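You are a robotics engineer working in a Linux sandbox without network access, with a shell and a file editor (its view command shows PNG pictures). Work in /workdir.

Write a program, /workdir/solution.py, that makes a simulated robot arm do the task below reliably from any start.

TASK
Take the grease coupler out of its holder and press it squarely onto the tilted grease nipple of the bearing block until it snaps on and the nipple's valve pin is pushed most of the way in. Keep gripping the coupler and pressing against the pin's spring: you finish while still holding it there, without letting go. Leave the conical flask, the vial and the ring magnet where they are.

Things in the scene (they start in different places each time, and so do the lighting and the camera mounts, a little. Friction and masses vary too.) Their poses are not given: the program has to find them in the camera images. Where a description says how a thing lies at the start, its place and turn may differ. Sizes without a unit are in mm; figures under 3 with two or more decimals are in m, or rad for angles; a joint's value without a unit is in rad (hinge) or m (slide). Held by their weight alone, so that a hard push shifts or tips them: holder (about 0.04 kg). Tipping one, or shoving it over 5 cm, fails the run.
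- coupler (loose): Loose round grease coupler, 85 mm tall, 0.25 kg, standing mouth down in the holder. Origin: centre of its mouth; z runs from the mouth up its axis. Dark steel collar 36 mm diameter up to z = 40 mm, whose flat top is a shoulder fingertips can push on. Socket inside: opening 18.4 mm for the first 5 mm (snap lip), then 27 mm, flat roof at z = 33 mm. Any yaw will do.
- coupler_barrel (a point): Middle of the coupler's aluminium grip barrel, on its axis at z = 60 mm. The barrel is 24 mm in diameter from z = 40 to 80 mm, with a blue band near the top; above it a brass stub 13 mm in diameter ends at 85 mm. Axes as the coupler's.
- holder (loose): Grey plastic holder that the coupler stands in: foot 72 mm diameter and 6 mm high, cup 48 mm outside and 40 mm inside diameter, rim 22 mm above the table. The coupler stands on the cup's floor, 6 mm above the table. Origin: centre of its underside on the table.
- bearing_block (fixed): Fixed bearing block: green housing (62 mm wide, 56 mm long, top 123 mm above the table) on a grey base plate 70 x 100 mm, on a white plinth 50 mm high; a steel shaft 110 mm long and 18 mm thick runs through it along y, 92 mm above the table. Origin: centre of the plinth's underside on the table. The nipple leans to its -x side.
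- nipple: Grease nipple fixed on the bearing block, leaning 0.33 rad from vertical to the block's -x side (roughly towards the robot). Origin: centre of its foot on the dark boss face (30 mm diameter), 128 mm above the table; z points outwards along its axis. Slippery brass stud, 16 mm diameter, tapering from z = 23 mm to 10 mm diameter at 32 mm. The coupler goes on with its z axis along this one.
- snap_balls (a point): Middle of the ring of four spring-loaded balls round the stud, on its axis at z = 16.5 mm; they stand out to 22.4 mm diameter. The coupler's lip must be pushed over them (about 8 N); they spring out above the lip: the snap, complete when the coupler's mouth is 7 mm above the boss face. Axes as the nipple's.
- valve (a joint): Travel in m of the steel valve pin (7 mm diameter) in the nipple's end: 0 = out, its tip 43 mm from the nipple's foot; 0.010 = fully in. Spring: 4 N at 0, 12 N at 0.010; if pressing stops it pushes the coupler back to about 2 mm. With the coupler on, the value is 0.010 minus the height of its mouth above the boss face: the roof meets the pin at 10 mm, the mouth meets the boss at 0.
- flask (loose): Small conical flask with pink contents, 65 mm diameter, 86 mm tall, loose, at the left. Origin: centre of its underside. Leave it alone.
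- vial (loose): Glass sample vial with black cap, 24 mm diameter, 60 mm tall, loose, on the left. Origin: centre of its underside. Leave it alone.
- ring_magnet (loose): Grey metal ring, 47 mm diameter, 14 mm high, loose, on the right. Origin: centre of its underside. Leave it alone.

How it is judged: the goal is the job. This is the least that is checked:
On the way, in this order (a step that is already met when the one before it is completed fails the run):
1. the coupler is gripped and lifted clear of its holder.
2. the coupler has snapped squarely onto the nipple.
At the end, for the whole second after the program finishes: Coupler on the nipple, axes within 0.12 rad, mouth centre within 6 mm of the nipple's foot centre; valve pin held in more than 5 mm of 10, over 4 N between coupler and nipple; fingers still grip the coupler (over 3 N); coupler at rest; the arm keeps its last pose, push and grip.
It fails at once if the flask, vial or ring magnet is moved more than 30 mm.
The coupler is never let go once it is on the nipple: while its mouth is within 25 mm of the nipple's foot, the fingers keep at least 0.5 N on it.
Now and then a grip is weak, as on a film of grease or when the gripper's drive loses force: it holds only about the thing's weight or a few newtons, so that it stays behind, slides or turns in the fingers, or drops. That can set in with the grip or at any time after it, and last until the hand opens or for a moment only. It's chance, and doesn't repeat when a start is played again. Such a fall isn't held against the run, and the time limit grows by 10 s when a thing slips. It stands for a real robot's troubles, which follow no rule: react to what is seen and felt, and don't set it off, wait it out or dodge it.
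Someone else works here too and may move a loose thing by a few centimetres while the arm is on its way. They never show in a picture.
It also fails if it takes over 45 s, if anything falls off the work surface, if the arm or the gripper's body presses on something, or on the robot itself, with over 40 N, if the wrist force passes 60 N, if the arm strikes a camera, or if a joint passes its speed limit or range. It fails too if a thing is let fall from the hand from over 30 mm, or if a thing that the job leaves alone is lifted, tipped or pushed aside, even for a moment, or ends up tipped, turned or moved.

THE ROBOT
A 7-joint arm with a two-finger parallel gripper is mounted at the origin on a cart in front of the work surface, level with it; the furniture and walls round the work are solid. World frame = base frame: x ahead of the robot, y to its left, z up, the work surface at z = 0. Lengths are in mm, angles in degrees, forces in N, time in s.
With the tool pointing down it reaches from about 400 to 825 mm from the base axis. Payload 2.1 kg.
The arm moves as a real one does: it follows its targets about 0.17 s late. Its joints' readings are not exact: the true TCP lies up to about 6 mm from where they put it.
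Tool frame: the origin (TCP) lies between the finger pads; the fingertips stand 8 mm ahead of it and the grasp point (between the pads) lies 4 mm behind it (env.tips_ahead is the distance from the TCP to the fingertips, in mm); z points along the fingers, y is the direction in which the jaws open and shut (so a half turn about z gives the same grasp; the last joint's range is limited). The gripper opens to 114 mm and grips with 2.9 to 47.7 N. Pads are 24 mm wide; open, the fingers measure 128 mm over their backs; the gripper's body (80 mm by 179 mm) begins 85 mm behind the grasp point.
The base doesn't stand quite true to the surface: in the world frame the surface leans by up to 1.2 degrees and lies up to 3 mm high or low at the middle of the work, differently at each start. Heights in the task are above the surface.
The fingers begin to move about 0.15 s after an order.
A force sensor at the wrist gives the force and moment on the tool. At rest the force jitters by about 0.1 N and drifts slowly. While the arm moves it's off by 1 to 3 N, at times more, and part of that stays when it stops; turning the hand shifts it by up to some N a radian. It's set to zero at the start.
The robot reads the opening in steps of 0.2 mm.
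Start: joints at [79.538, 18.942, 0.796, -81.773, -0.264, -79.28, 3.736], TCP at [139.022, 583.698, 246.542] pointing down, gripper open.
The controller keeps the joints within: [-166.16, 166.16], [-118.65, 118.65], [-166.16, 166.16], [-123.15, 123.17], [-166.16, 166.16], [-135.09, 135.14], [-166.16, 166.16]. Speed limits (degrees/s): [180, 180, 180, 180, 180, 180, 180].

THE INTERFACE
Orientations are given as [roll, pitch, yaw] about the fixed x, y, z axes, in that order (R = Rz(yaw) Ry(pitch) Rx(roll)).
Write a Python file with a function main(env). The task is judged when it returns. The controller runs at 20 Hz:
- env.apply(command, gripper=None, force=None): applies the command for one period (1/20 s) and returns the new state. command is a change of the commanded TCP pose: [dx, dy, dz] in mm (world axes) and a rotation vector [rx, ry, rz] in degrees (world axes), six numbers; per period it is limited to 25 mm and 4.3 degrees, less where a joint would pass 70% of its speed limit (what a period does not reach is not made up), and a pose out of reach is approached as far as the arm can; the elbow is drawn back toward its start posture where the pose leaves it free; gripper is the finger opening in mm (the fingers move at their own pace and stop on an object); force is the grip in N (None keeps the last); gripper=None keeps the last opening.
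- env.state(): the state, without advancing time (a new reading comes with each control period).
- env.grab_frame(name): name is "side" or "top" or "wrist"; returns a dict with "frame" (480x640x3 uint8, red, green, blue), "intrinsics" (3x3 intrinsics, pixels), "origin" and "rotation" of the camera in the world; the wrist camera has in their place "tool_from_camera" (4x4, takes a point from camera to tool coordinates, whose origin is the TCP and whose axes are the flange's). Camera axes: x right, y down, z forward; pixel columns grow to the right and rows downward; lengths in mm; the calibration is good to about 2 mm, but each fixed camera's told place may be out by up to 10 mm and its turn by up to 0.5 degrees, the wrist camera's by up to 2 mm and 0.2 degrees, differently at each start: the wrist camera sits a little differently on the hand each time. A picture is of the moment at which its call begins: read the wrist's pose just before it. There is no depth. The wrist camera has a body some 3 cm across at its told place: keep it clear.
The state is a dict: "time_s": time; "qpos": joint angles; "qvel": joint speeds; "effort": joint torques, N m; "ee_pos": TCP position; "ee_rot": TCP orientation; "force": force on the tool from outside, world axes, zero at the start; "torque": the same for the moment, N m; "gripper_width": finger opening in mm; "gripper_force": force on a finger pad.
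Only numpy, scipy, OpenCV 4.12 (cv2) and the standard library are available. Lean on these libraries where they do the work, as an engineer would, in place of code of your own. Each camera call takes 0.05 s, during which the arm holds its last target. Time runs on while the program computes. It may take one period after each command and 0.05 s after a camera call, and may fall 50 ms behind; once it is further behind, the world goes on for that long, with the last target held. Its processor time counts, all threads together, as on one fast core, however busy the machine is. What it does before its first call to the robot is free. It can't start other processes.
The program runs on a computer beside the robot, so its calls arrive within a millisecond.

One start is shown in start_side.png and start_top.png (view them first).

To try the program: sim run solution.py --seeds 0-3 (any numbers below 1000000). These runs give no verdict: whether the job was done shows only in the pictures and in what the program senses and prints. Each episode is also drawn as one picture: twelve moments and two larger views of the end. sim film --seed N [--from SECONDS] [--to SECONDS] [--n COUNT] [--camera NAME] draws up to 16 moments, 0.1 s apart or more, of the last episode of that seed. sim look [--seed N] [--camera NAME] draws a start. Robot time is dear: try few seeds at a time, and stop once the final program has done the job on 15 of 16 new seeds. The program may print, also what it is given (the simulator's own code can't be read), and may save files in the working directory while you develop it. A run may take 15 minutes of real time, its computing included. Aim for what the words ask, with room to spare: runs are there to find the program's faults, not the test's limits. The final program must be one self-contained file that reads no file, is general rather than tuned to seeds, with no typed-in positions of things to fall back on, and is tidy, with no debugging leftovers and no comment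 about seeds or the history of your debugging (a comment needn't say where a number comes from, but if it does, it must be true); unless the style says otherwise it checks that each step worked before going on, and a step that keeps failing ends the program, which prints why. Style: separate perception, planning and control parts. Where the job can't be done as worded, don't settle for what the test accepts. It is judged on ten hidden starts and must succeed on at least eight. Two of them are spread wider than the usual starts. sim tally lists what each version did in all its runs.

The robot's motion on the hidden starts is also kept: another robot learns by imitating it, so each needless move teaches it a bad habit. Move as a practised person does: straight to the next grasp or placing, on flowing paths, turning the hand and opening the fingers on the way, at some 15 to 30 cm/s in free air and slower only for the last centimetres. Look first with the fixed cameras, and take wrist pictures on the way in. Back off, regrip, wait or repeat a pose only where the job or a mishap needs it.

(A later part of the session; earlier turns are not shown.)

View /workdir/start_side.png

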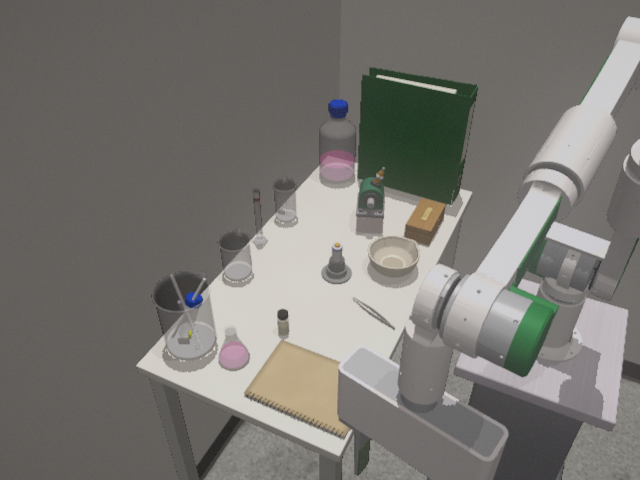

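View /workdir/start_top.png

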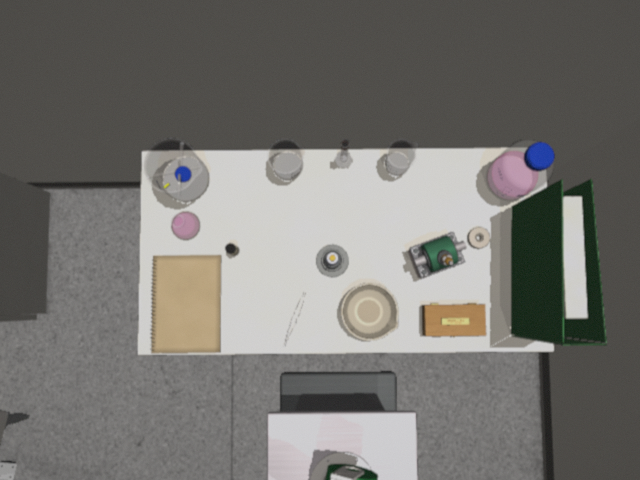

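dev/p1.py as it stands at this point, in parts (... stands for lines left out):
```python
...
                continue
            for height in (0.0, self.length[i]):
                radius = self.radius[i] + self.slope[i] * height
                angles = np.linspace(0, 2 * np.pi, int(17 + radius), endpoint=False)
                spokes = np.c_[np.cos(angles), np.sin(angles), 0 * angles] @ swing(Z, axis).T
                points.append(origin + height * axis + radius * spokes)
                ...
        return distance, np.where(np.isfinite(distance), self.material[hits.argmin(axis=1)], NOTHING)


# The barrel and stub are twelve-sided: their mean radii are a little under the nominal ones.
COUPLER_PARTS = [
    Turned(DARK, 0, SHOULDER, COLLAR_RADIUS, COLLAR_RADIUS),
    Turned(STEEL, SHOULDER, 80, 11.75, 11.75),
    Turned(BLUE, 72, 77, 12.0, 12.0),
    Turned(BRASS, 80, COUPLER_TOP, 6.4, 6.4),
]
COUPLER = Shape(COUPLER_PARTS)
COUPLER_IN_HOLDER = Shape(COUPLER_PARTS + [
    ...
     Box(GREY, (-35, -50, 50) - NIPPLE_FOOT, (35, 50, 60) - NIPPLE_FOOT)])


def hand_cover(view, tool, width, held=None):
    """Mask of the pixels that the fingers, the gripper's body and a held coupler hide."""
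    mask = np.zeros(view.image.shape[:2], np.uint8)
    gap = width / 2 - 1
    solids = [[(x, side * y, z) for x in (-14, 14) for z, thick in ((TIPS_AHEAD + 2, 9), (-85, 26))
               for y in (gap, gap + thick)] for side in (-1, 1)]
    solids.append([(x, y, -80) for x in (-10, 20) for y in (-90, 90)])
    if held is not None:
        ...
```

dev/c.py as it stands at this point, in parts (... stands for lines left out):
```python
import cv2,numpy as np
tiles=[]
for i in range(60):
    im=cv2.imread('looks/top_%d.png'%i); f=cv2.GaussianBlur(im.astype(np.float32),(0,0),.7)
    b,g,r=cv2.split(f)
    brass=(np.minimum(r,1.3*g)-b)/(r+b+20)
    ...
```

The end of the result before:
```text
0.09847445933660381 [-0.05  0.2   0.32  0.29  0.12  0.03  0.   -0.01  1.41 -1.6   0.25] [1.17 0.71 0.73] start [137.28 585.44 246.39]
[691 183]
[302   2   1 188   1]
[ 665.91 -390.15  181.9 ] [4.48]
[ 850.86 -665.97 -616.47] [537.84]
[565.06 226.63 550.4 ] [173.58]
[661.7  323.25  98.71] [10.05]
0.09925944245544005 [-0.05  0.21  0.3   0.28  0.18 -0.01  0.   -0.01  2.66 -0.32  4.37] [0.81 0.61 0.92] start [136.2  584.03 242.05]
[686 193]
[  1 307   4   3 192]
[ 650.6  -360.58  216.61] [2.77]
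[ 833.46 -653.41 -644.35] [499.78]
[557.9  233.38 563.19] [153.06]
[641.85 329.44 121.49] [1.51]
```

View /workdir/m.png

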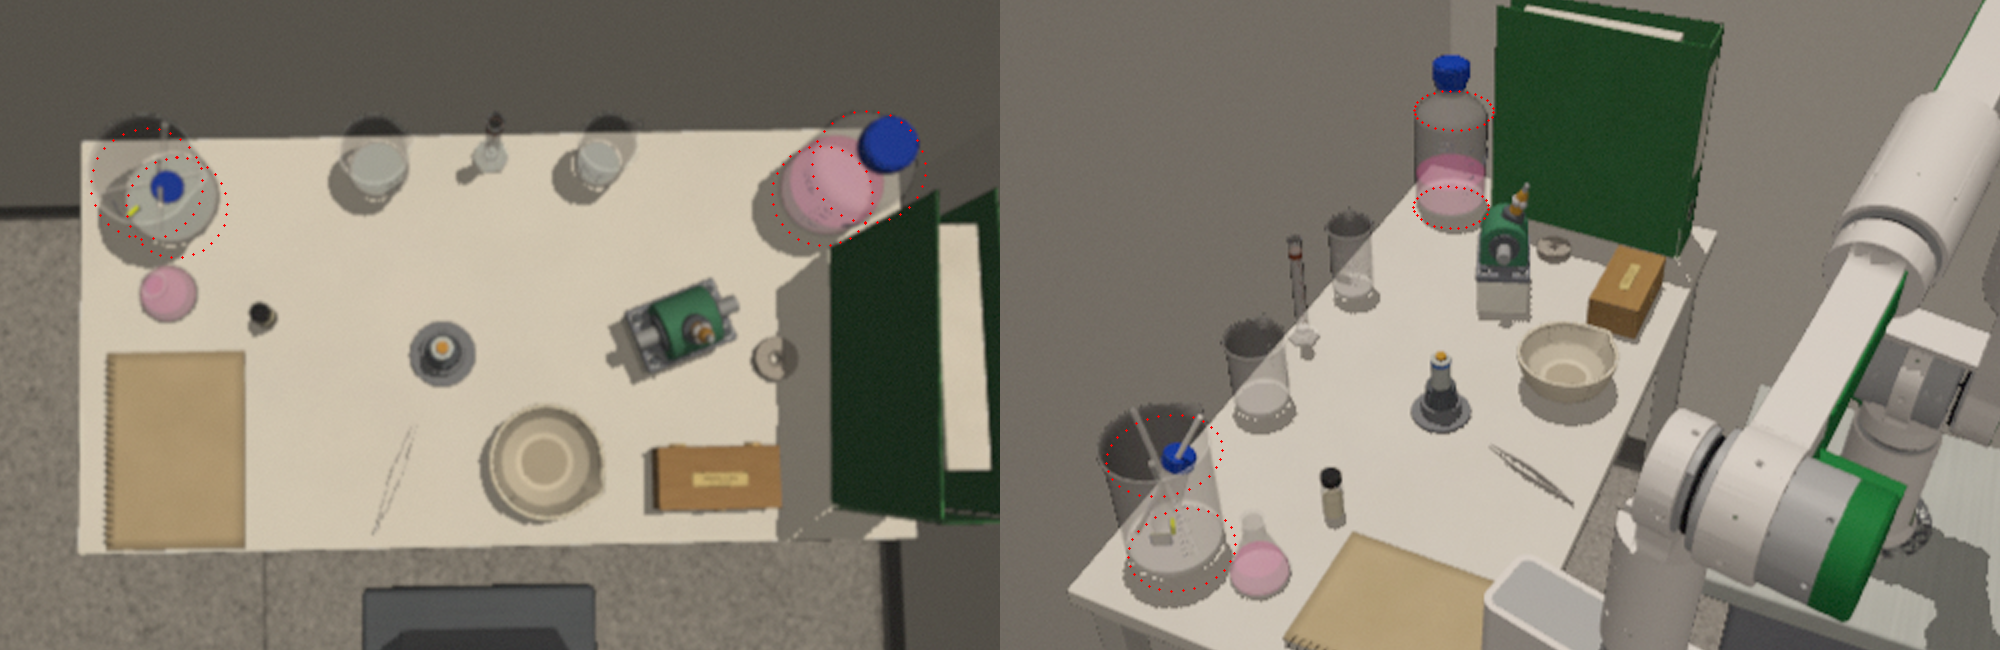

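```bash
cd /workdir; python3 - <<'E'
s=open('dev/p1.py').read()
s=s.replace('''# The barrel and stub are twelve-sided: their mean radii are a little under the nominal ones.
COUPLER_PARTS = [
    Turned(DARK, 0, SHOULDER, COLLAR_RADIUS, COLLAR_RADIUS),
    Turned(STEEL, SHOULDER, 80, 11.75, 11.75),
    Turned(BLUE, 72, 77, 12.0, 12.0),
    Turned(BRASS, 80, COUPLER_TOP, 6.4, 6.4),
]''','''# Radii as the camera sees them: the collar is ribbed, the barrel and stub are faceted.
COUPLER_PARTS = [
    Turned(DARK, 2, SHOULDER, COLLAR_RADIUS, COLLAR_RADIUS),
    Turned(DARK, 7, 31, 18.6, 18.6),
    Turned(STEEL, SHOULDER, 80, 11.8, 11.8),
    Turned(BLUE, 72.5, 77, 12.1, 12.1),
    Turned(BRASS, 80, COUPLER_TOP, 6.35, 6.35),
]''')
s=s.replace("int(17 + radius)","int(13 + 1.5 * radius)")
s=s.replace("def hand_cover(view, tool, width, held=None):","def hand_cover(view, tool, width, held=None, fingers=(-1, 1)):").replace("for y in (gap, gap + thick)] for side in (-1, 1)]","for y in (gap, gap + thick)] for side in fingers]")
open('dev/p1.py','w').write(s)
E
cat > dev/p2.py <<'E'


def search_shape(view, shape, prior, cue, distance, cover=None, tries=1):
    """Fit a shape that may lie some distance from the prior: slide the edges of its `cue`
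    material over the picture, and refine from the places where they match best."""
    outline = visible_outline(view, shape, prior.pose, None)
    chosen = outline.cue == cue
    if chosen.sum() < 8:
        return Estimate(prior.pose, prior.covariance)
    points = prior.pose.apply(outline.points[chosen])
    pixels, normals = image_normals(view, points, outline.tangents[chosen] @ prior.pose.R.T)
    inward = 3 * normals * outline.sign[chosen, None]
    scale = view.scale(points.mean(axis=0))
    span = int(min(distance * scale, 200) / 2)
    image = np.pad(tint(view.colours(2), cue).clip(0, 0.35), span + 2, mode="edge")
    score = np.zeros((2 * span + 1,) * 2, np.float32)
    for side in (-1, 1):
        for u, v in ((pixels + side * inward) / 2 + 2.25).astype(int):
            score += side * image[v:v + 2 * span + 1, u:u + 2 * span + 1]
    best = Estimate(prior.pose, prior.covariance)
    for _ in range(tries):
        peak = cv2.minMaxLoc(score)[3]
        cv2.circle(score, peak, 8, -1e3, -1)
        centre = points.mean(axis=0)
        moved = view.at_height(view.project(centre) + 2 * (np.array(peak) - span), centre[2])
        start = Estimate(Pose(prior.pose.R, prior.pose.p + moved - centre), prior.covariance)
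        best = max(best, fit_shape(view, shape, start, (10, 6, 3, 2), cover), key=lambda e: e.support)
        if best.support > GOOD_FIT:
            break
    return best


def brass_spots(view):
    """Pixels of small brass-coloured spots in a fixed camera's picture, clearest first."""
    brass = cv2.GaussianBlur(tint(view.colours(), BRASS), (0, 0), 1.4)
    ring = np.pad(np.zeros((13, 13), np.uint8), 1, constant_values=1)
    contrast = brass - cv2.dilate(brass, ring)
    rows, columns = np.nonzero((contrast == cv2.dilate(contrast, np.ones((9, 9)))) & (contrast > 0.06))
    return np.c_[columns, rows][np.argsort(-contrast[rows, columns])[:5]].astype(float)


def blobs(view, material, level, least_area):
    """Mask and centre pixel of each patch of a material's colour."""
    mask = (cv2.blur(tint(view.colours(), material), (3, 3)) > level).astype(np.uint8)
    count, labels, stats, centres = cv2.connectedComponentsWithStats(mask)
    return [(labels == i, centres[i]) for i in range(1, count) if stats[i, cv2.CC_STAT_AREA] >= least_area]


def survey_block(top, spots):
    """The nipple's pose from the overhead picture: a brass spot amid the green housing."""
    def green_around(spot):
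        return (tint(cv2.getRectSubPix(top.image, (31, 31), spot) * top.balance, GREEN) > 0.08).mean()

    spot = max(spots, key=green_around)
    best = None
    for yaw in np.radians(np.arange(-60, 61, 20)):
        R = turn(yaw * Z)
        foot = top.at_height(spot, FOOT_HEIGHT + 22 * NIPPLE_AXIS[2]) - 22 * R @ NIPPLE_AXIS
        fit = fit_shape(top, BLOCK, Estimate(Pose(R, foot), spread((3, 3, 0.5), (0.005, 0.005, 0.3))), (5, 3, 2))
        if best is None or fit.support > best.support:
            best = fit
    if best.support < 0.45:
        raise Failure("the bearing block was not found in the overhead picture")
    return best.pose


def survey_coupler(top, spots, nipple):
    """The standing coupler's pose from the overhead picture, or None."""
    fits = []
    for spot in spots:
        mouth = top.at_height(spot, CUP_FLOOR + COUPLER_TOP) - COUPLER_TOP * Z
        if np.linalg.norm((mouth - nipple.p)[:2]) > 45:
            prior = Estimate(Pose(np.eye(3), mouth), spread((2, 2, 0.5), 0.005))
            fits.append(fit_shape(top, COUPLER_IN_HOLDER, prior, (3, 2)))
    best = max(fits, key=lambda fit: fit.support, default=None)
    return best.pose if best is not None and best.support > 0.45 else None


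def columns(footprint, height):
    """Points up the vertical lines through a footprint, from its top downwards."""
    return np.array([(x, y, z) for x, y in footprint[:, :2] for z in np.arange(height, 40, -35)]).reshape(-1, 3)


def survey_tall_things(top, side, nipple):
    """Points on the things that stand high enough for the hand's body to meet."""
    points = [np.zeros((0, 3))]
    # The upright binder: the outline of its green patch nearest the camera is its footprint.
    for mask, centre in blobs(top, GREEN, 0.08, 1500):
        contour = max(cv2.findContours(mask.astype(np.uint8), cv2.RETR_EXTERNAL, cv2.CHAIN_APPROX_NONE)[0], key=len)
        if np.linalg.norm(top.at_height(centre, FOOT_HEIGHT) - nipple.p) > 60:
            points.append(columns(top.at_height(contour[::8, 0], 0.0), 350))
    # The large glass vessels show by their blue parts, which both cameras see.
    angles = np.linspace(0, 2 * np.pi, 18, endpoint=False)
    rim = 60 * np.c_[np.cos(angles), np.sin(angles)]
    side_rays = [side.rays(centre) for _, centre in blobs(side, BLUE, 0.25, 60)]
    for _, centre in blobs(top, BLUE, 0.25, 60):
        for ray in side_rays:
            directions = np.c_[top.rays(centre), -ray]
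            (depth, _), miss = np.linalg.lstsq(directions, side.camera.p - top.camera.p, rcond=None)[:2]
            blue = top.camera.p + depth * directions[:, 0]
            if miss[0] < 40 ** 2 and blue[2] > 40:
                points.append(columns(blue[:2] + rim, max(blue[2] + 30, 170)))
    return np.vstack(points)


class Scene:
    """What is known of the parts: surveyed by the fixed cameras, refined by the wrist camera."""

    def __init__(self, top, side):
        spots = brass_spots(top)
        self.block = Estimate(survey_block(top, spots), spread((12, 12, 5), (0.015, 0.015, 0.08)))
        self.coupler = survey_coupler(top, spots, self.block.pose)
        if self.coupler is None:
            raise Failure("the coupler was not found in the overhead picture")
        self.tall_things = survey_tall_things(top, side, self.block.pose)
        self.block_sightings = 0
        self.coupler_sightings = 0
        self.held = None   # the coupler's pose in the tool frame while it is gripped

    @property
    def nipple(self):
        """Pose of the nipple's foot, z along its axis."""
        return Pose(self.block.pose.R @ turn(-LEAN * Y), self.block.pose.p)

    @property
    def obstacles(self):
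        return np.vstack([self.tall_things, self.block.pose.apply(BLOCK.points[::5])])

    def see_block(self, view, tool, width):
        if not view.shows(self.block.pose.p, 50):
            return
        cover = hand_cover(view, tool, width, self.held)
        # The arm's own errors change as it moves, so older sightings count for less.
        prior = Estimate(self.block.pose, self.block.covariance + spread(0.7, 0.002))
        if self.block_sightings:
            fit = fit_shape(view, BLOCK, prior, (10, 4, 2), cover)
        if not self.block_sightings or fit.support < GOOD_FIT:
            prior.covariance += spread((5, 5, 1), 0)
            fit = search_shape(view, BLOCK, prior, GREEN, 35, cover)
        if fit.support > GOOD_FIT and fit.matches > 40:
            self.block = fit
            self.block_sightings += 1

    def see_standing_coupler(self, view, tool, width):
        if not view.shows(self.coupler.apply(COUPLER_TOP * Z), 30):
            return
        prior = Estimate(Pose(np.eye(3), self.coupler.p), spread(5, (0.012, 0.012, 0.001)))
        fit = search_shape(view, COUPLER_IN_HOLDER, prior, BRASS, 80, hand_cover(view, tool, width), tries=2)
        if fit.support > GOOD_FIT and fit.matches > 40:
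            self.coupler = fit.pose
            self.coupler_sightings += 1

    def see_held_coupler(self, view, tool, width):
        """Update the coupler's pose in the hand; False if it is not seen there."""
        in_tool = View(view.image, view.K, tool.inverse() @ view.camera)
        cover = hand_cover(view, tool, width, fingers=(np.sign(in_tool.camera.p[1]),))
        # Flat pads let the coupler slide along them and turn about the jaws' axis only.
        prior = Estimate(self.held, spread((3, 2, 5), (0.004, 0.05, 0.001)))
        fit = fit_shape(in_tool, COUPLER, prior, (14, 6, 3, 2), cover)
        if fit.support > 0.45:
            self.held = fit.pose
        return fit.support > 0.45


# ======================================================================================
# Planning
# ======================================================================================

CRUISE_SPEED = 280.0
ACCELERATION = 550.0
TURN_RATE = np.radians(50)
TRAVEL_HEIGHT = 225.0     # of the TCP: the fingertips pass well over the nipple
SHOULDER_GAP = 2.5        # between the fingertips and the coupler's shoulder on gripping
ENTRY_HEIGHT = PIN_TIP + 12
ENTRY_SPEED = 40.0

# Boxes round the hand in the tool frame, as (centre, half size).
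HAND_BOXES = np.array([
    [(0, 0, -40), (13, 45, 48)],       # fingers
    [(0, 0, -128), (40, 90, 39)],      # gripper body
    [(60, 25, -170), (25, 18, 18)],    # wrist camera and its bracket
    [(0, 0, -270), (45, 45, 105)],     # wrist
], float)


def pointing_down(yaw):
    return turn(yaw * Z) @ turn(np.pi * X)


def crowding(pose, obstacles):
    """Penalty that grows as parts of the hand come within 40 mm of the obstacle points."""
    near = obstacles[np.linalg.norm((obstacles - pose.p)[:, :2], axis=1) < 250]
    outside = abs(pose.inverse().apply(near)[:, None] - HAND_BOXES[:, 0]) - HAND_BOXES[:, 1]
    distance = np.linalg.norm(outside.clip(0), axis=2) + outside.max(axis=2).clip(None, 0)
    return (((40 - distance.min(axis=0, initial=40)) / 10) ** 2).sum()


def roomiest_yaw(poses_at, preferred, obstacles):
    """The yaw nearest the preferred one at which the hand's poses keep clear of obstacles."""
    def cost(yaw):
        return max(crowding(pose, obstacles) for pose in poses_at(yaw)) + 4 * abs(yaw - preferred)

    return min(np.radians(np.arange(-90, 91, 10)), key=cost)


def grasp_pose(coupler, yaw):
    """Fingers along the barrel, their tips just above the shoulder."""
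    return Pose(pointing_down(yaw), coupler.apply((SHOULDER + SHOULDER_GAP + TIPS_AHEAD) * Z))


def mating_pose(nipple, held, yaw, height):
    """The tool pose that puts the held coupler's mouth on the nipple's axis at a height."""
    R = pointing_down(yaw)
    R = swing(R @ held.axis, nipple.axis) @ R
    return Pose(R, nipple.apply(height * Z) - R @ held.p)


class Route:
    """A smooth timed path from a pose to a goal, shaped by control points.

    The hand does its turning between `straight[0]` mm from the start and `straight[1]` mm
    from the end, and creeps at the speeds `creep` within 12 mm of the start and the end.
    """

    def __init__(self, start, via, goal, straight=(0, 0), creep=(CRUISE_SPEED, 60.0), end_speed=0.0):
        control = np.array([start.p, *via, goal.p])
        degree = min(3, len(control) - 1)
        knots = np.r_[[0] * degree, np.linspace(0, 1, len(control) - degree + 1), [1] * degree]
        self.points = BSpline(knots, control, degree)(np.linspace(0, 1, 200))
        chords = np.diff(self.points, axis=0)
        steps = np.linalg.norm(chords, axis=1) + 1e-6
        self.arc = np.r_[0, np.cumsum(steps)]
        self.start, self.goal, self.straight = start, goal, straight
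        self.turning = rotvec(goal.R @ start.R.T)
        share = ((self.arc - straight[0]) / max(self.arc[-1] - sum(straight), 1e-3)).clip(0, 1)
        self.turned = share * share * (3 - 2 * share)

        bend = np.linalg.norm(np.diff(unit(chords), axis=0), axis=1) / steps[1:]
        twist = np.linalg.norm(self.turning) * np.gradient(self.turned, self.arc)
        speed = np.minimum(np.sqrt(1.5 * ACCELERATION / (np.r_[0, bend, 0] + 1e-9)), TURN_RATE / (twist + 1e-9))
        speed = speed.clip(None, CRUISE_SPEED)
        for zone, limit in zip((self.arc < 12, self.arc > self.arc[-1] - 12), creep):
            speed[zone] = speed[zone].clip(None, limit)
        speed[0], speed[-1] = 0.0, end_speed
        for i, step in enumerate(steps):
            speed[i + 1] = min(speed[i + 1], np.sqrt(speed[i] ** 2 + 2 * ACCELERATION * step))
        for i, step in reversed(list(enumerate(steps))):
            speed[i] = min(speed[i], np.sqrt(speed[i + 1] ** 2 + 2 * ACCELERATION * step))
        self.times = np.r_[0, np.cumsum(2 * steps / (speed[1:] + speed[:-1]))]
        self.duration = self.times[-1]

    def done(self, t):
        return np.interp(t, self.times, self.arc)

    def left(self, t):
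        return self.arc[-1] - self.done(t)

    def pose(self, t):
        return Pose(turn(np.interp(t, self.times, self.turned) * self.turning) @ self.start.R,
                    np.array([np.interp(t, self.times, self.points[:, i]) for i in range(3)]))


def route_to_grasp(start, goal):
    """Sweep round the base at travel height and curve down onto the coupler."""
    above = np.r_[goal.p[:2], TRAVEL_HEIGHT]
    radius = (np.linalg.norm(start.p[:2]) + np.linalg.norm(goal.p[:2])) / 2
    middle = (start.p + above) / 2
    middle[:2] = unit(middle[:2]) * radius
    lead_in = above + 130 * unit(middle - above)
    return Route(start, [middle, lead_in, above, goal.p + 90 * Z, goal.p + 40 * Z], goal, straight=(0, 100))


def route_to_nipple(start, goal, axis):
    """Lift straight out of the holder, arc over, and come down the nipple's axis."""
    peak = goal.p + 55 * axis
    across = (peak - start.p) * (1, 1, 0)
    rise = np.r_[start.p[:2], peak[2] - 25] + 0.05 * across
    via = [start.p + 25 * Z, start.p + 60 * Z, rise, peak + 12 * Z - 0.35 * across, peak, goal.p + 22 * axis]
    return Route(start, via, goal, straight=(35, 25), creep=(70.0, 70.0), end_speed=ENTRY_SPEED)


# ======================================================================================
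# Control
# ======================================================================================

PERIOD = 0.05
OPENING = 56.0
GRIP_FORCE = 45.0
BUMP_FORCE = 14.0


class Arm:
    """Sends absolute tool poses to the robot and reads its sensors."""

    def __init__(self, env):
        self.env = env
        self.state = env.state()
        self.target = self.sent = self.tool
        self.recent = deque([self.sent] * 5, maxlen=5)
        self.offset = np.zeros(6)     # where the tool settles, relative to the pose sent
        self.resting_force = self.force

    @property
    def tool(self):
        return Pose(from_euler(self.state["ee_rot"]), np.array(self.state["ee_pos"]))

    @property
    def force(self):
        return np.array(self.state["force"])

    @property
    def width(self):
        return self.state["gripper_width"]

    @property
    def time(self):
        return self.state["time_s"]

    def step(self, target=None, opening=None, free=True):
        """Command a pose for one period. In free air, also learn the arm's standing offset."""
        self.target = target or self.target
        shift = self.target.p - self.offset[:3] - self.sent.p
        twist = rotvec(turn(-self.offset[3:]) @ self.target.R @ self.sent.R.T)
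        share = 1 / max(1, np.linalg.norm(shift) / 24, np.degrees(np.linalg.norm(twist)) / 4.2)
        self.sent = Pose(turn(share * twist) @ self.sent.R, self.sent.p + share * shift)
        self._record(self.env.apply(share * np.r_[shift, np.degrees(twist)], opening, GRIP_FORCE))
        if free:
            # The arm is where it was sent about three periods ago.
            expected = np.average([pose.p for pose in self.recent], axis=0, weights=(15, 29, 31, 20, 5))
            error = np.r_[self.tool.p - expected, rotvec(self.tool.R @ self.recent[1].R.T)]
            speed = np.linalg.norm(self.sent.p - self.recent[0].p) / (4 * PERIOD)
            self.offset += 0.07 / (1 + (speed / 150) ** 2) * (error - self.offset)

    def _record(self, state):
        self.recent.extend([self.sent] * max(1, round((state["time_s"] - self.time) / PERIOD)))
        self.state = state

    def bumped(self):
        """True on a sudden force; the sensor's zero wanders too much to judge a steady one."""
        change = self.force - self.resting_force
        self.resting_force = self.resting_force + 0.15 * change
        return np.linalg.norm(change) > BUMP_FORCE

    def fixed_view(self, name):
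        shot = self.env.grab_frame(name)
        self._record(self.env.state())
        return View(shot["frame"], shot["intrinsics"], Pose(from_euler(shot["rotation"]), np.array(shot["origin"])))

    def wrist_view(self):
        """A wrist picture, with the tool's pose and the finger opening at that moment."""
        self.state = self.env.state()
        tool, width = self.tool, self.width
        shot = self.env.grab_frame("wrist")
        self._record(self.env.state())
        mount = np.array(shot["tool_from_camera"])
        return View(shot["frame"], shot["intrinsics"], tool @ Pose(mount[:3, :3], mount[:3, 3])), tool, width

    def follow(self, route, aim=None, look=None, looks=lambda t: True, opening=None):
        """Run along a route, calling look() every few periods while looks(t) holds, and
        easing over to the goal that aim() gives as the pictures improve it."""
        t, tick, pace, looked = 0.0, 0, 1.0, False
        correction, rate = np.zeros(6), np.zeros(6)
        while t < route.duration:
            tick += 1
            looking = look is not None and tick % 4 == 0 and looks(t)
            # A picture holds the target for one period: share that period's travel round it.
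            dt = PERIOD * (1 + (looking + looked) / 2)
            if aim is not None and route.done(t) > route.straight[0]:
                goal = aim()
                error = np.r_[goal.p - route.goal.p, rotvec(goal.R @ route.goal.R.T)] - correction
                rate += dt * (40 * error - 11 * rate)
                correction += dt * rate
                lagging = np.linalg.norm(error[:3]) > max(3.0, 0.25 * (route.left(t) - 40))
                pace = np.clip(pace + (-0.3 if lagging else 0.2), 0, 1)
            t += pace * dt
            pose = route.pose(t)
            self.step(Pose(turn(correction[3:]) @ pose.R, pose.p + correction[:3]), opening)
            if self.bumped():
                raise Failure("the hand ran into something")
            if looking:
                look(*self.wrist_view())
            looked = looking


class Job:
    def __init__(self, env):
        self.arm = Arm(env)
        self.scene = Scene(self.arm.fixed_view("top"), self.arm.fixed_view("side"))

    def run(self):
        self.pick()
        self.carry()
        self.press()

    def pick(self):
        arm, scene = self.arm, self.scene
        self.yaw = yaw = roomiest_yaw(lambda yaw: [grasp_pose(scene.coupler, yaw)], 0.0, scene.obstacles)
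        route = route_to_grasp(arm.target, grasp_pose(scene.coupler, yaw))

        def look(*sight):
            scene.see_standing_coupler(*sight)
            if not scene.block_sightings:
                scene.see_block(*sight)
            print('pick',round(arm.time,2),scene.coupler.p.round(1),scene.coupler_sightings,scene.block_sightings)

        arm.follow(route, lambda: grasp_pose(scene.coupler, yaw), look, lambda t: 20 < route.left(t) < 400, OPENING)
        for _ in range(20):
            arm.step(grasp_pose(scene.coupler, yaw), opening=0.0)
            if arm.state["gripper_force"] > 0.8 * GRIP_FORCE:
                break
        scene.held = arm.tool.inverse() @ scene.coupler
        print('yaw',np.degrees(yaw),'held',scene.held.p.round(1),arm.width)

    def carry(self):
        arm, scene = self.arm, self.scene
        yaw = roomiest_yaw(lambda yaw: [mating_pose(scene.nipple, scene.held, yaw, h) for h in (0, 60)],
                           self.yaw, scene.tall_things)
        self.yaw = yaw

        def aim():
            return mating_pose(scene.nipple, scene.held, yaw, ENTRY_HEIGHT)

        def look(*sight):
            ok = scene.see_held_coupler(*sight)
            scene.see_block(*sight)
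            print('carry',round(arm.time,2),ok,scene.held.p.round(1),np.degrees(scene.held.axis[:2]).round(1),scene.block.pose.p.round(1),scene.block_sightings,round(arm.width,1),round(arm.state['gripper_force'],1))

        arm.follow(route_to_nipple(arm.target, aim(), scene.nipple.axis), aim, look)

    def press(self):
        arm, scene = self.arm, self.scene
        nipple = scene.nipple
        depth, give, zeros = ENTRY_HEIGHT, np.zeros(3), []
        for _ in range(150):
            mouth = nipple.inverse().apply(arm.tool.apply(scene.held.p))
            if mouth[2] > 36:
                zeros.append(arm.force)
            force = nipple.R.T @ (arm.force - np.mean(zeros[-8:], axis=0))
            side = np.linalg.norm(force[:2])
            if mouth[2] < 36 and side > 2:
                give[:2] += 0.02 * force[:2] * (side - 2) / side
            print('press',round(arm.time,2),round(depth,1),mouth.round(1),force.round(1),give.round(1))
            if force[2] > 18 or depth < -8:
                break
            depth -= PERIOD * np.interp(depth, (12, 24, 40), (10, 20, ENTRY_SPEED))
            pose = mating_pose(nipple, scene.held, self.yaw, depth)
            arm.step(Pose(pose.R, pose.p + nipple.R @ give), free=mouth[2] > 36)
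        for _ in range(16):
            arm.step(free=False)
            print('hold',nipple.inverse().apply(arm.tool.apply(scene.held.p)).round(1),(nipple.R.T @ (arm.force - np.mean(zeros[-8:], axis=0))).round(1))


def main(env):
    try:
        Job(env).run()
    except Failure as failure:
        print("Stopped:", failure)
E
sed -i 's/^NOTHING, DARK.*/&\nGOOD_FIT = 0.6   # share of a shape'"'"'s visible edges that a picture must bear out/' dev/p1.py
cat > dev/rec.py <<'E'

import pickle as _pk, zlib as _z
_main = main
class _Rec:
    def __init__(s, env): s.e=env; s.log=[]; s.frames=[]; s.tips_ahead=env.tips_ahead
    def state(s): return s.e.state()
    def apply(s,c,g=None,f=None):
        st=s.e.apply(c,g,f); s.log.append(dict(st,cmd=np.array(c),g=g)); return st
    def grab_frame(s,n):
        st=s.e.state(); f=s.e.grab_frame(n); s.frames.append(dict(f,state=st,name=n)); return f
def main(env):
    r=_Rec(env)
    try: _main(r)
    finally:
        name='data/r_%08x.pkl'%_z.crc32(r.frames[0]['origin'].tobytes()); print(name)
        _pk.dump(dict(log=r.log,frames=r.frames),open(name,'wb'))
E
cat dev/p1.py dev/p2.py > solution.py
cat > dev/t4.py <<'E'
import sys,time; sys.path.insert(0,'.')
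from solution import *
np.set_printoptions(precision=0,suppress=True,linewidth=200)
Kt=np.array([[655.85,0,329.4],[0,655.85,238.1],[0,0,1]]); Ks=np.array([[587.3,0,314.7],[0,587.3,237],[0,0,1]])
tiles=[]
for i in range(60):
    top=View(cv2.imread('looks/top_%d.png'%i)[...,::-1].copy(),Kt,Pose(from_euler([-174.4,0,-90]),np.array([387,44,1421.])))
    side=View(cv2.imread('looks/side_%d.png'%i)[...,::-1].copy(),Ks,Pose(from_euler([-129,0,-155]),np.array([70,962,954.])))
    t=time.time(); s=Scene(top,side); t1=time.time()-t
    sp=brass_spots(top); sup=[round(fit_shape(top,COUPLER_IN_HOLDER,Estimate(Pose(np.eye(3),top.at_height(p,91)-85*Z),spread((2,2,.5),.005)),(3,2)).support,2) for p in sp]
    bs=fit_shape(top,BLOCK,Estimate(s.block.pose,spread(1,.005)),(3,2)).support
    ob=s.obstacles; t=time.time()
    y=roomiest_yaw(lambda y:[grasp_pose(s.coupler,y)],0,ob); g=grasp_pose(s.coupler,y); held=g.inverse()@s.coupler
    y2=roomiest_yaw(lambda y:[mating_pose(s.nipple,held,y,h) for h in (0,60)],y,s.tall_things); m=mating_pose(s.nipple,held,y2,0); t2=time.time()-t
    r1=route_to_grasp(Pose(pointing_down(1.34),np.array([139,584,246.])),g); r2=route_to_nipple(g,mating_pose(s.nipple,held,y2,ENTRY_HEIGHT),s.nipple.axis)
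    c1=max(crowding(r1.pose(t),ob) for t in np.linspace(0,r1.duration,50)); c2=max(crowding(r2.pose(t),ob) for t in np.linspace(0,r2.duration,50))
    cb=min(np.linalg.norm(s.block.pose.apply(BLOCK.points)-r2.pose(t).apply(held.p),axis=1).min() for t in np.linspace(0,r2.duration,50) if r2.left(t)>30)
    print(i,s.coupler.p,s.block.pose.p,np.degrees(rotvec(s.block.pose.R))[2:],*sup,'| %.2f'%bs,len(s.tall_things),'yaw %d %d crowd %.1f %.1f path %.1f %.1f %.0f T %.1f %.1f cpu %.2f %.3f'%(np.degrees(y),np.degrees(y2),crowding(g,ob),crowding(m,s.tall_things),c1,c2,cb,r1.duration,r2.duration,t1,t2))
    I=top.image[...,::-1].copy()
    for p in top.project(s.tall_things*[1,1,0]): cv2.circle(I,tuple(p.astype(int)),1,(0,0,255),-1)
    for P,col in ((g,(255,0,0)),(m,(0,140,255))):
        cv2.polylines(I,[top.project(P.apply(np.array([(40,90,-100),(40,-90,-100),(-40,-90,-100),(-40,90,-100.)]))*[1,1,0]).astype(np.int32)],True,col,2)
    tiles.append(cv2.resize(I[110:380,130:630],None,fx=.64,fy=.64,interpolation=cv2.INTER_AREA))
cv2.imwrite('m.png',np.vstack([np.hstack(tiles[k:k+6]) for k in range(0,60,6)]))
E
OMP_NUM_THREADS=1 python3 dev/t4.py | sed 's/np.float64//g'
```

View /workdir/m.png

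```text
0 [ 544. -204.    6.] [561.  44. 128.] [-22.] 0.86 0.37 0.16 | 0.72 738 yaw 0 0 crowd 0.0 0.0 path 0.0 0.0 42 T 4.6 2.3 cpu 0.09 0.008
1 [496.  62.   6.] [ 511. -192.  128.] [23.] 0.85 0.41 0.12 | 0.77 747 yaw 0 0 crowd 0.0 0.0 path 0.0 0.0 42 T 3.5 2.4 cpu 0.07 0.009
2 [ 492. -189.    6.] [589. 188. 128.] [-22.] 0.87 0.43 0.21 | 0.66 603 yaw 0 0 crowd 0.0 0.0 path 0.0 0.0 49 T 4.4 2.7 cpu 0.07 0.007
3 [601.  60.   6.] [ 575. -197.  128.] [5.] 0.91 0.41 0.21 | 0.65 612 yaw 0 0 crowd 0.0 0.0 path 0.0 0.0 42 T 3.8 2.4 cpu 0.07 0.008
4 [ 487. -136.    6.] [550.  67. 128.] [-17.] 0.83 0.44 0.23 0.06 | 0.74 729 yaw 0 0 crowd 0.0 0.0 path 0.0 0.0 46 T 4.2 2.2 cpu 0.07 0.007
5 [560.  78.   6.] [ 471. -184.  128.] [-6.] 0.45 0.86 0.22 0.11 | 0.65 747 yaw 0 0 crowd 0.0 0.0 path 0.0 0.0 43 T 3.6 2.4 cpu 0.11 0.013
6 [ 553. -139.    6.] [556. 120. 128.] [-6.] 0.9 0.33 0.14 | 0.63 909 yaw 0 0 crowd 0.0 0.0 path 0.0 0.0 49 T 4.3 2.3 cpu 0.10 0.012
7 [588. 181.   6.] [ 488. -113.  128.] [-13.] 0.86 0.45 0.26 | 0.67 621 yaw 29 29 crowd 0.0 0.0 path 0.0 0.0 45 T 3.4 2.5 cpu 0.09 0.007
8 [ 517. -225.    6.] [442. 132. 128.] [15.] 0.77 0.48 0.26 0.11 | 0.75 738 yaw 0 0 crowd 1.1 0.0 path 1.1 1.1 47 T 4.6 2.6 cpu 0.07 0.007
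9 [489.  54.   6.] [563. -48. 128.] [12.] 0.37 0.88 0.15 | 0.65 621 yaw -10 -10 crowd 0.2 0.0 path 0.2 0.2 47 T 3.6 2.0 cpu 0.07 0.006
10 [ 619. -223.    6.] [498.  32. 128.] [-13.] 0.84 0.33 0.18 | 0.69 621 yaw 0 0 crowd 1.9 0.0 path 1.9 1.9 45 T 4.8 2.5 cpu 0.07 0.006
11 [ 437. -113.    6.] [434. 163. 128.] [-25.] 0.66 0.51 0.24 | 0.74 738 yaw 0 0 crowd 0.0 0.0 path 0.0 0.0 44 T 4.0 2.4 cpu 0.07 0.006
12 [613.  51.   6.] [ 457. -122.  128.] [-6.] 0.44 0.9 0.17 | 0.56 711 yaw 0 0 crowd 0.0 0.0 path 0.0 0.0 42 T 3.8 2.3 cpu 0.07 0.008
13 [610. 198.   6.] [ 567. -212.  128.] [-12.] 0.89 0.17 0.4 | 0.69 621 yaw 59 59 crowd 0.6 0.0 path 0.6 0.6 42 T 3.4 2.8 cpu 0.07 0.008
14 [622. 210.   6.] [470. -64. 128.] [18.] 0.84 0.49 0.22 | 0.72 729 yaw -90 -90 crowd 6.5 0.0 path 6.5 6.5 46 T 4.7 2.6 cpu 0.07 0.006
15 [ 644. -235.    6.] [464.  86. 128.] [-21.] 0.73 0.5 0.15 | 0.73 792 yaw 80 80 crowd 0.1 0.0 path 0.1 0.1 42 T 4.8 2.8 cpu 0.08 0.007
16 [475. 159.   6.] [ 597. -212.  128.] [-8.] 0.92 0.39 0.19 | 0.70 729 yaw 0 -10 crowd 0.0 0.0 path 0.0 0.0 48 T 3.2 2.6 cpu 0.07 0.009
17 [530. -35.   6.] [520. 126. 128.] [-5.] 0.89 0.39 0.17 | 0.74 774 yaw 0 0 crowd 0.0 0.0 path 0.0 0.0 43 T 3.9 2.1 cpu 0.08 0.007
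18 [570. 101.   6.] [555. -48. 128.] [-19.] 0.84 0.31 0.19 | 0.67 738 yaw 0 0 crowd 0.0 0.0 path 0.0 0.0 48 T 3.6 2.0 cpu 0.07 0.007
19 [589. 172.   6.] [ 552. -215.  128.] [-19.] 0.39 0.86 0.23 | 0.58 711 yaw 50 50 crowd 0.0 0.0 path 0.0 0.0 48 T 3.4 2.7 cpu 0.07 0.009
20 [472. 101.   6.] [ 581. -114.  128.] [3.] 0.8 0.32 0.24 | 0.70 630 yaw 0 0 crowd 0.0 0.0 path 0.0 0.0 46 T 3.4 2.2 cpu 0.07 0.007
21 [479. -13.   6.] [497. 176. 128.] [-20.] 0.82 0.19 0.44 | 0.76 720 yaw 0 0 crowd 0.0 0.0 path 0.0 0.0 45 T 3.8 2.2 cpu 0.07 0.007
22 [556. 109.   6.] [458. -85. 128.] [7.] 0.42 0.83 0.21 | 0.79 738 yaw 0 0 crowd 0.0 0.0 path 0.0 0.0 48 T 3.5 2.3 cpu 0.07 0.006
23 [610.  -4.   6.] [508.  74. 128.] [-19.] 0.89 0.38 0.2 | 0.72 711 yaw 0 0 crowd 0.1 0.0 path 0.1 0.1 44 T 4.0 2.1 cpu 0.07 0.006
24 [592.  54.   6.] [527. -89. 128.] [-1.] 0.88 0.43 0.18 | 0.76 792 yaw 0 0 crowd 0.2 0.0 path 0.2 0.2 44 T 3.8 2.1 cpu 0.07 0.006
25 [ 520. -223.    6.] [447. 190. 128.] [-6.] 0.8 0.45 0.18 | 0.78 756 yaw -59 -59 crowd 0.5 0.0 path 0.5 0.5 43 T 4.7 2.8 cpu 0.07 0.008
26 [ 517. -137.    6.] [444. 128. 128.] [8.] 0.87 0.45 0.23 | 0.76 738 yaw 0 0 crowd 0.0 0.0 path 0.0 0.0 43 T 4.3 2.4 cpu 0.07 0.007
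27 [522.  22.   6.] [ 498. -195.  128.] [-3.] 0.91 0.48 0.22 | 0.58 603 yaw 0 0 crowd 0.0 0.0 path 0.0 0.0 46 T 3.7 2.2 cpu 0.07 0.008
28 [ 450. -174.    6.] [497. 185. 128.] [-20.] 0.88 0.51 0.13 | 0.82 639 yaw 0 0 crowd 0.0 0.0 path 0.0 0.0 48 T 4.3 2.7 cpu 0.07 0.007
29 [ 474. -211.    6.] [570.  12. 128.] [-10.] 0.88 0.37 0.21 | 0.76 747 yaw 0 0 crowd 0.0 0.0 path 0.0 0.0 47 T 4.5 2.2 cpu 0.08 0.012
30 [ 544. -184.    6.] [548.  57. 128.] [3.] 0.87 0.35 0.21 | 0.65 720 yaw 0 0 crowd 0.0 0.0 path 0.0 0.0 47 T 4.5 2.3 cpu 0.10 0.012
31 [545. -18.   6.] [ 542. -186.  128.] [8.] 0.45 0.87 0.18 | 0.59 720 yaw 0 0 crowd 0.0 0.0 path 0.0 0.0 44 T 3.9 2.1 cpu 0.11 0.015
32 [511. 159.   6.] [506. -54. 128.] [-6.] 0.9 0.43 0.23 | 0.66 738 yaw 0 0 crowd 0.0 0.0 path 0.0 0.0 45 T 3.3 2.2 cpu 0.11 0.010
33 [490. 121.   6.] [ 541. -113.  128.] [-12.] 0.72 0.51 0.15 | 0.72 747 yaw 0 0 crowd 0.0 0.0 path 0.0 0.0 46 T 3.3 2.2 cpu 0.11 0.011
34 [ 607. -114.    6.] [513. 162. 128.] [8.] 0.87 0.38 0.2 | 0.67 684 yaw 0 0 crowd 0.0 0.0 path 0.0 0.0 44 T 4.4 2.4 cpu 0.11 0.009
35 [601.  36.   6.] [ 460. -158.  128.] [20.] 0.82 0.38 0.2 | 0.67 738 yaw 0 0 crowd 0.0 0.0 path 0.0 0.0 43 T 3.9 2.4 cpu 0.10 0.014
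36 [ 462. -157.    6.] [472. 124. 128.] [-4.] 0.81 0.42 0.18 | 0.75 765 yaw 0 0 crowd 0.0 0.0 path 0.0 0.0 43 T 4.2 2.4 cpu 0.11 0.011
37 [472.  97.   6.] [ 501. -260.  128.] [10.] 0.9 0.39 0.16 | 0.73 711 yaw 0 80 crowd 0.0 0.0 path 0.0 0.0 44 T 3.4 2.9 cpu 0.10 0.014
38 [ 520. -122.    6.] [449.  41. 128.] [6.] 0.79 0.42 0.21 | 0.62 747 yaw 0 0 crowd 0.0 0.0 path 0.0 0.0 45 T 4.2 2.2 cpu 0.10 0.011
39 [549. 136.   6.] [510. -47. 128.] [-9.] 0.91 0.35 0.17 | 0.75 738 yaw 0 0 crowd 0.0 0.0 path 0.0 0.0 44 T 3.4 2.1 cpu 0.11 0.011
40 [515. 100.   6.] [ 506. -154.  128.] [-22.] 0.8 0.24 0.34 | 0.65 738 yaw 0 0 crowd 0.0 0.0 path 0.0 0.0 47 T 3.5 2.3 cpu 0.11 0.011
41 [ 524. -100.    6.] [517. 101. 128.] [16.] 0.81 0.17 0.29 | 0.50 864 yaw 0 0 crowd 0.0 0.0 path 0.0 0.0 44 T 4.1 2.1 cpu 0.11 0.007
42 [566. -33.   6.] [513.  87. 128.] [9.] 0.76 0.13 0.37 | 0.60 1116 yaw -29 -29 crowd 0.1 0.0 path 0.1 0.1 49 T 4.1 2.0 cpu 0.11 0.012
43 [ 545. -209.    6.] [479.  36. 128.] [18.] 0.88 0.41 0.21 0.1 | 0.85 720 yaw 0 0 crowd 0.0 0.0 path 0.0 0.0 48 T 4.6 2.3 cpu 0.11 0.012
44 [480.  -2.   6.] [495. 152. 128.] [23.] 0.93 0.31 0.13 | 0.83 621 yaw 0 0 crowd 0.0 0.0 path 0.0 0.0 47 T 3.7 2.0 cpu 0.11 0.011
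45 [ 524. -217.    6.] [472.  35. 128.] [15.] 0.87 0.39 0.21 | 0.82 720 yaw 0 0 crowd 0.0 0.0 path 0.0 0.0 48 T 4.6 2.3 cpu 0.11 0.012
46 [631. -69.   6.] [510.  79. 128.] [7.] 0.83 0.36 0.24 | 0.74 720 yaw 0 0 crowd 0.0 0.0 path 0.0 0.0 46 T 4.3 2.2 cpu 0.11 0.011
47 [582. -70.   6.] [586. 149. 128.] [-17.] 0.87 0.45 0.2 | 0.63 630 yaw 0 0 crowd 0.0 0.0 path 0.0 0.0 47 T 4.2 2.3 cpu 0.11 0.011
48 [507. -23.   6.] [442.  83. 128.] [10.] 0.88 0.39 0.15 | 0.74 729 yaw -29 -29 crowd 0.2 0.0 path 0.2 0.2 48 T 3.9 2.0 cpu 0.11 0.010
49 [ 497. -298.    6.] [552. 204. 128.] [4.] 0.78 0.35 0.21 | 0.76 783 yaw 59 59 crowd 15.4 0.0 path 15.4 15.4 47 T 4.8 3.0 cpu 0.11 0.014
50 [ 608. -218.    6.] [490. 165. 128.] [21.] 0.8 0.5 0.22 | 0.73 702 yaw 70 70 crowd 0.0 0.0 path 0.0 0.0 49 T 4.7 2.7 cpu 0.11 0.012
51 [565. 138.   6.] [ 514. -233.  128.] [-10.] 0.85 0.4 0.21 | 0.65 621 yaw 0 0 crowd 0.0 1.5 path 0.0 1.1 48 T 3.5 2.7 cpu 0.11 0.013
52 [523. 126.   6.] [ 478. -169.  128.] [-21.] 0.89 0.35 0.18 | 0.76 738 yaw 0 0 crowd 0.0 0.0 path 0.0 0.0 43 T 3.4 2.4 cpu 0.11 0.013
53 [510.  27.   6.] [ 531. -105.  128.] [20.] 0.86 0.49 0.15 | 0.73 747 yaw -29 -29 crowd 0.3 0.0 path 0.3 0.3 49 T 3.9 2.0 cpu 0.11 0.010
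54 [576.  48.   6.] [ 436. -232.  128.] [3.] 0.86 0.47 0.2 | 0.65 729 yaw 0 0 crowd 0.0 1.0 path 0.0 1.7 46 T 3.8 2.6 cpu 0.11 0.014
55 [604.  68.   6.] [528. -84. 128.] [-11.] 0.74 0.4 0.18 | 0.70 639 yaw 0 0 crowd 0.0 0.0 path 0.0 0.0 44 T 3.8 2.1 cpu 0.11 0.011
56 [574. -35.   6.] [558. 116. 128.] [12.] 0.9 0.36 0.13 | 0.78 720 yaw 0 0 crowd 0.0 0.0 path 0.0 0.0 49 T 4.0 2.0 cpu 0.11 0.011
57 [ 459. -138.    6.] [464.  54. 128.] [-7.] 0.86 0.46 0.23 | 0.72 729 yaw 0 0 crowd 0.0 0.0 path 0.0 0.0 45 T 4.2 2.2 cpu 0.11 0.011
58 [537. 144.   6.] [ 521. -157.  128.] [-15.] 0.83 0.21 0.41 | 0.65 747 yaw 0 0 crowd 0.0 0.0 path 0.0 0.0 43 T 3.4 2.4 cpu 0.11 0.014
59 [469. 169.   6.] [ 559. -168.  128.] [-2.] 0.38 0.85 0.2 | 0.62 738 yaw 0 0 crowd 0.0 0.0 path 0.0 0.0 46 T 3.2 2.5 cpu 0.11 0.009
```

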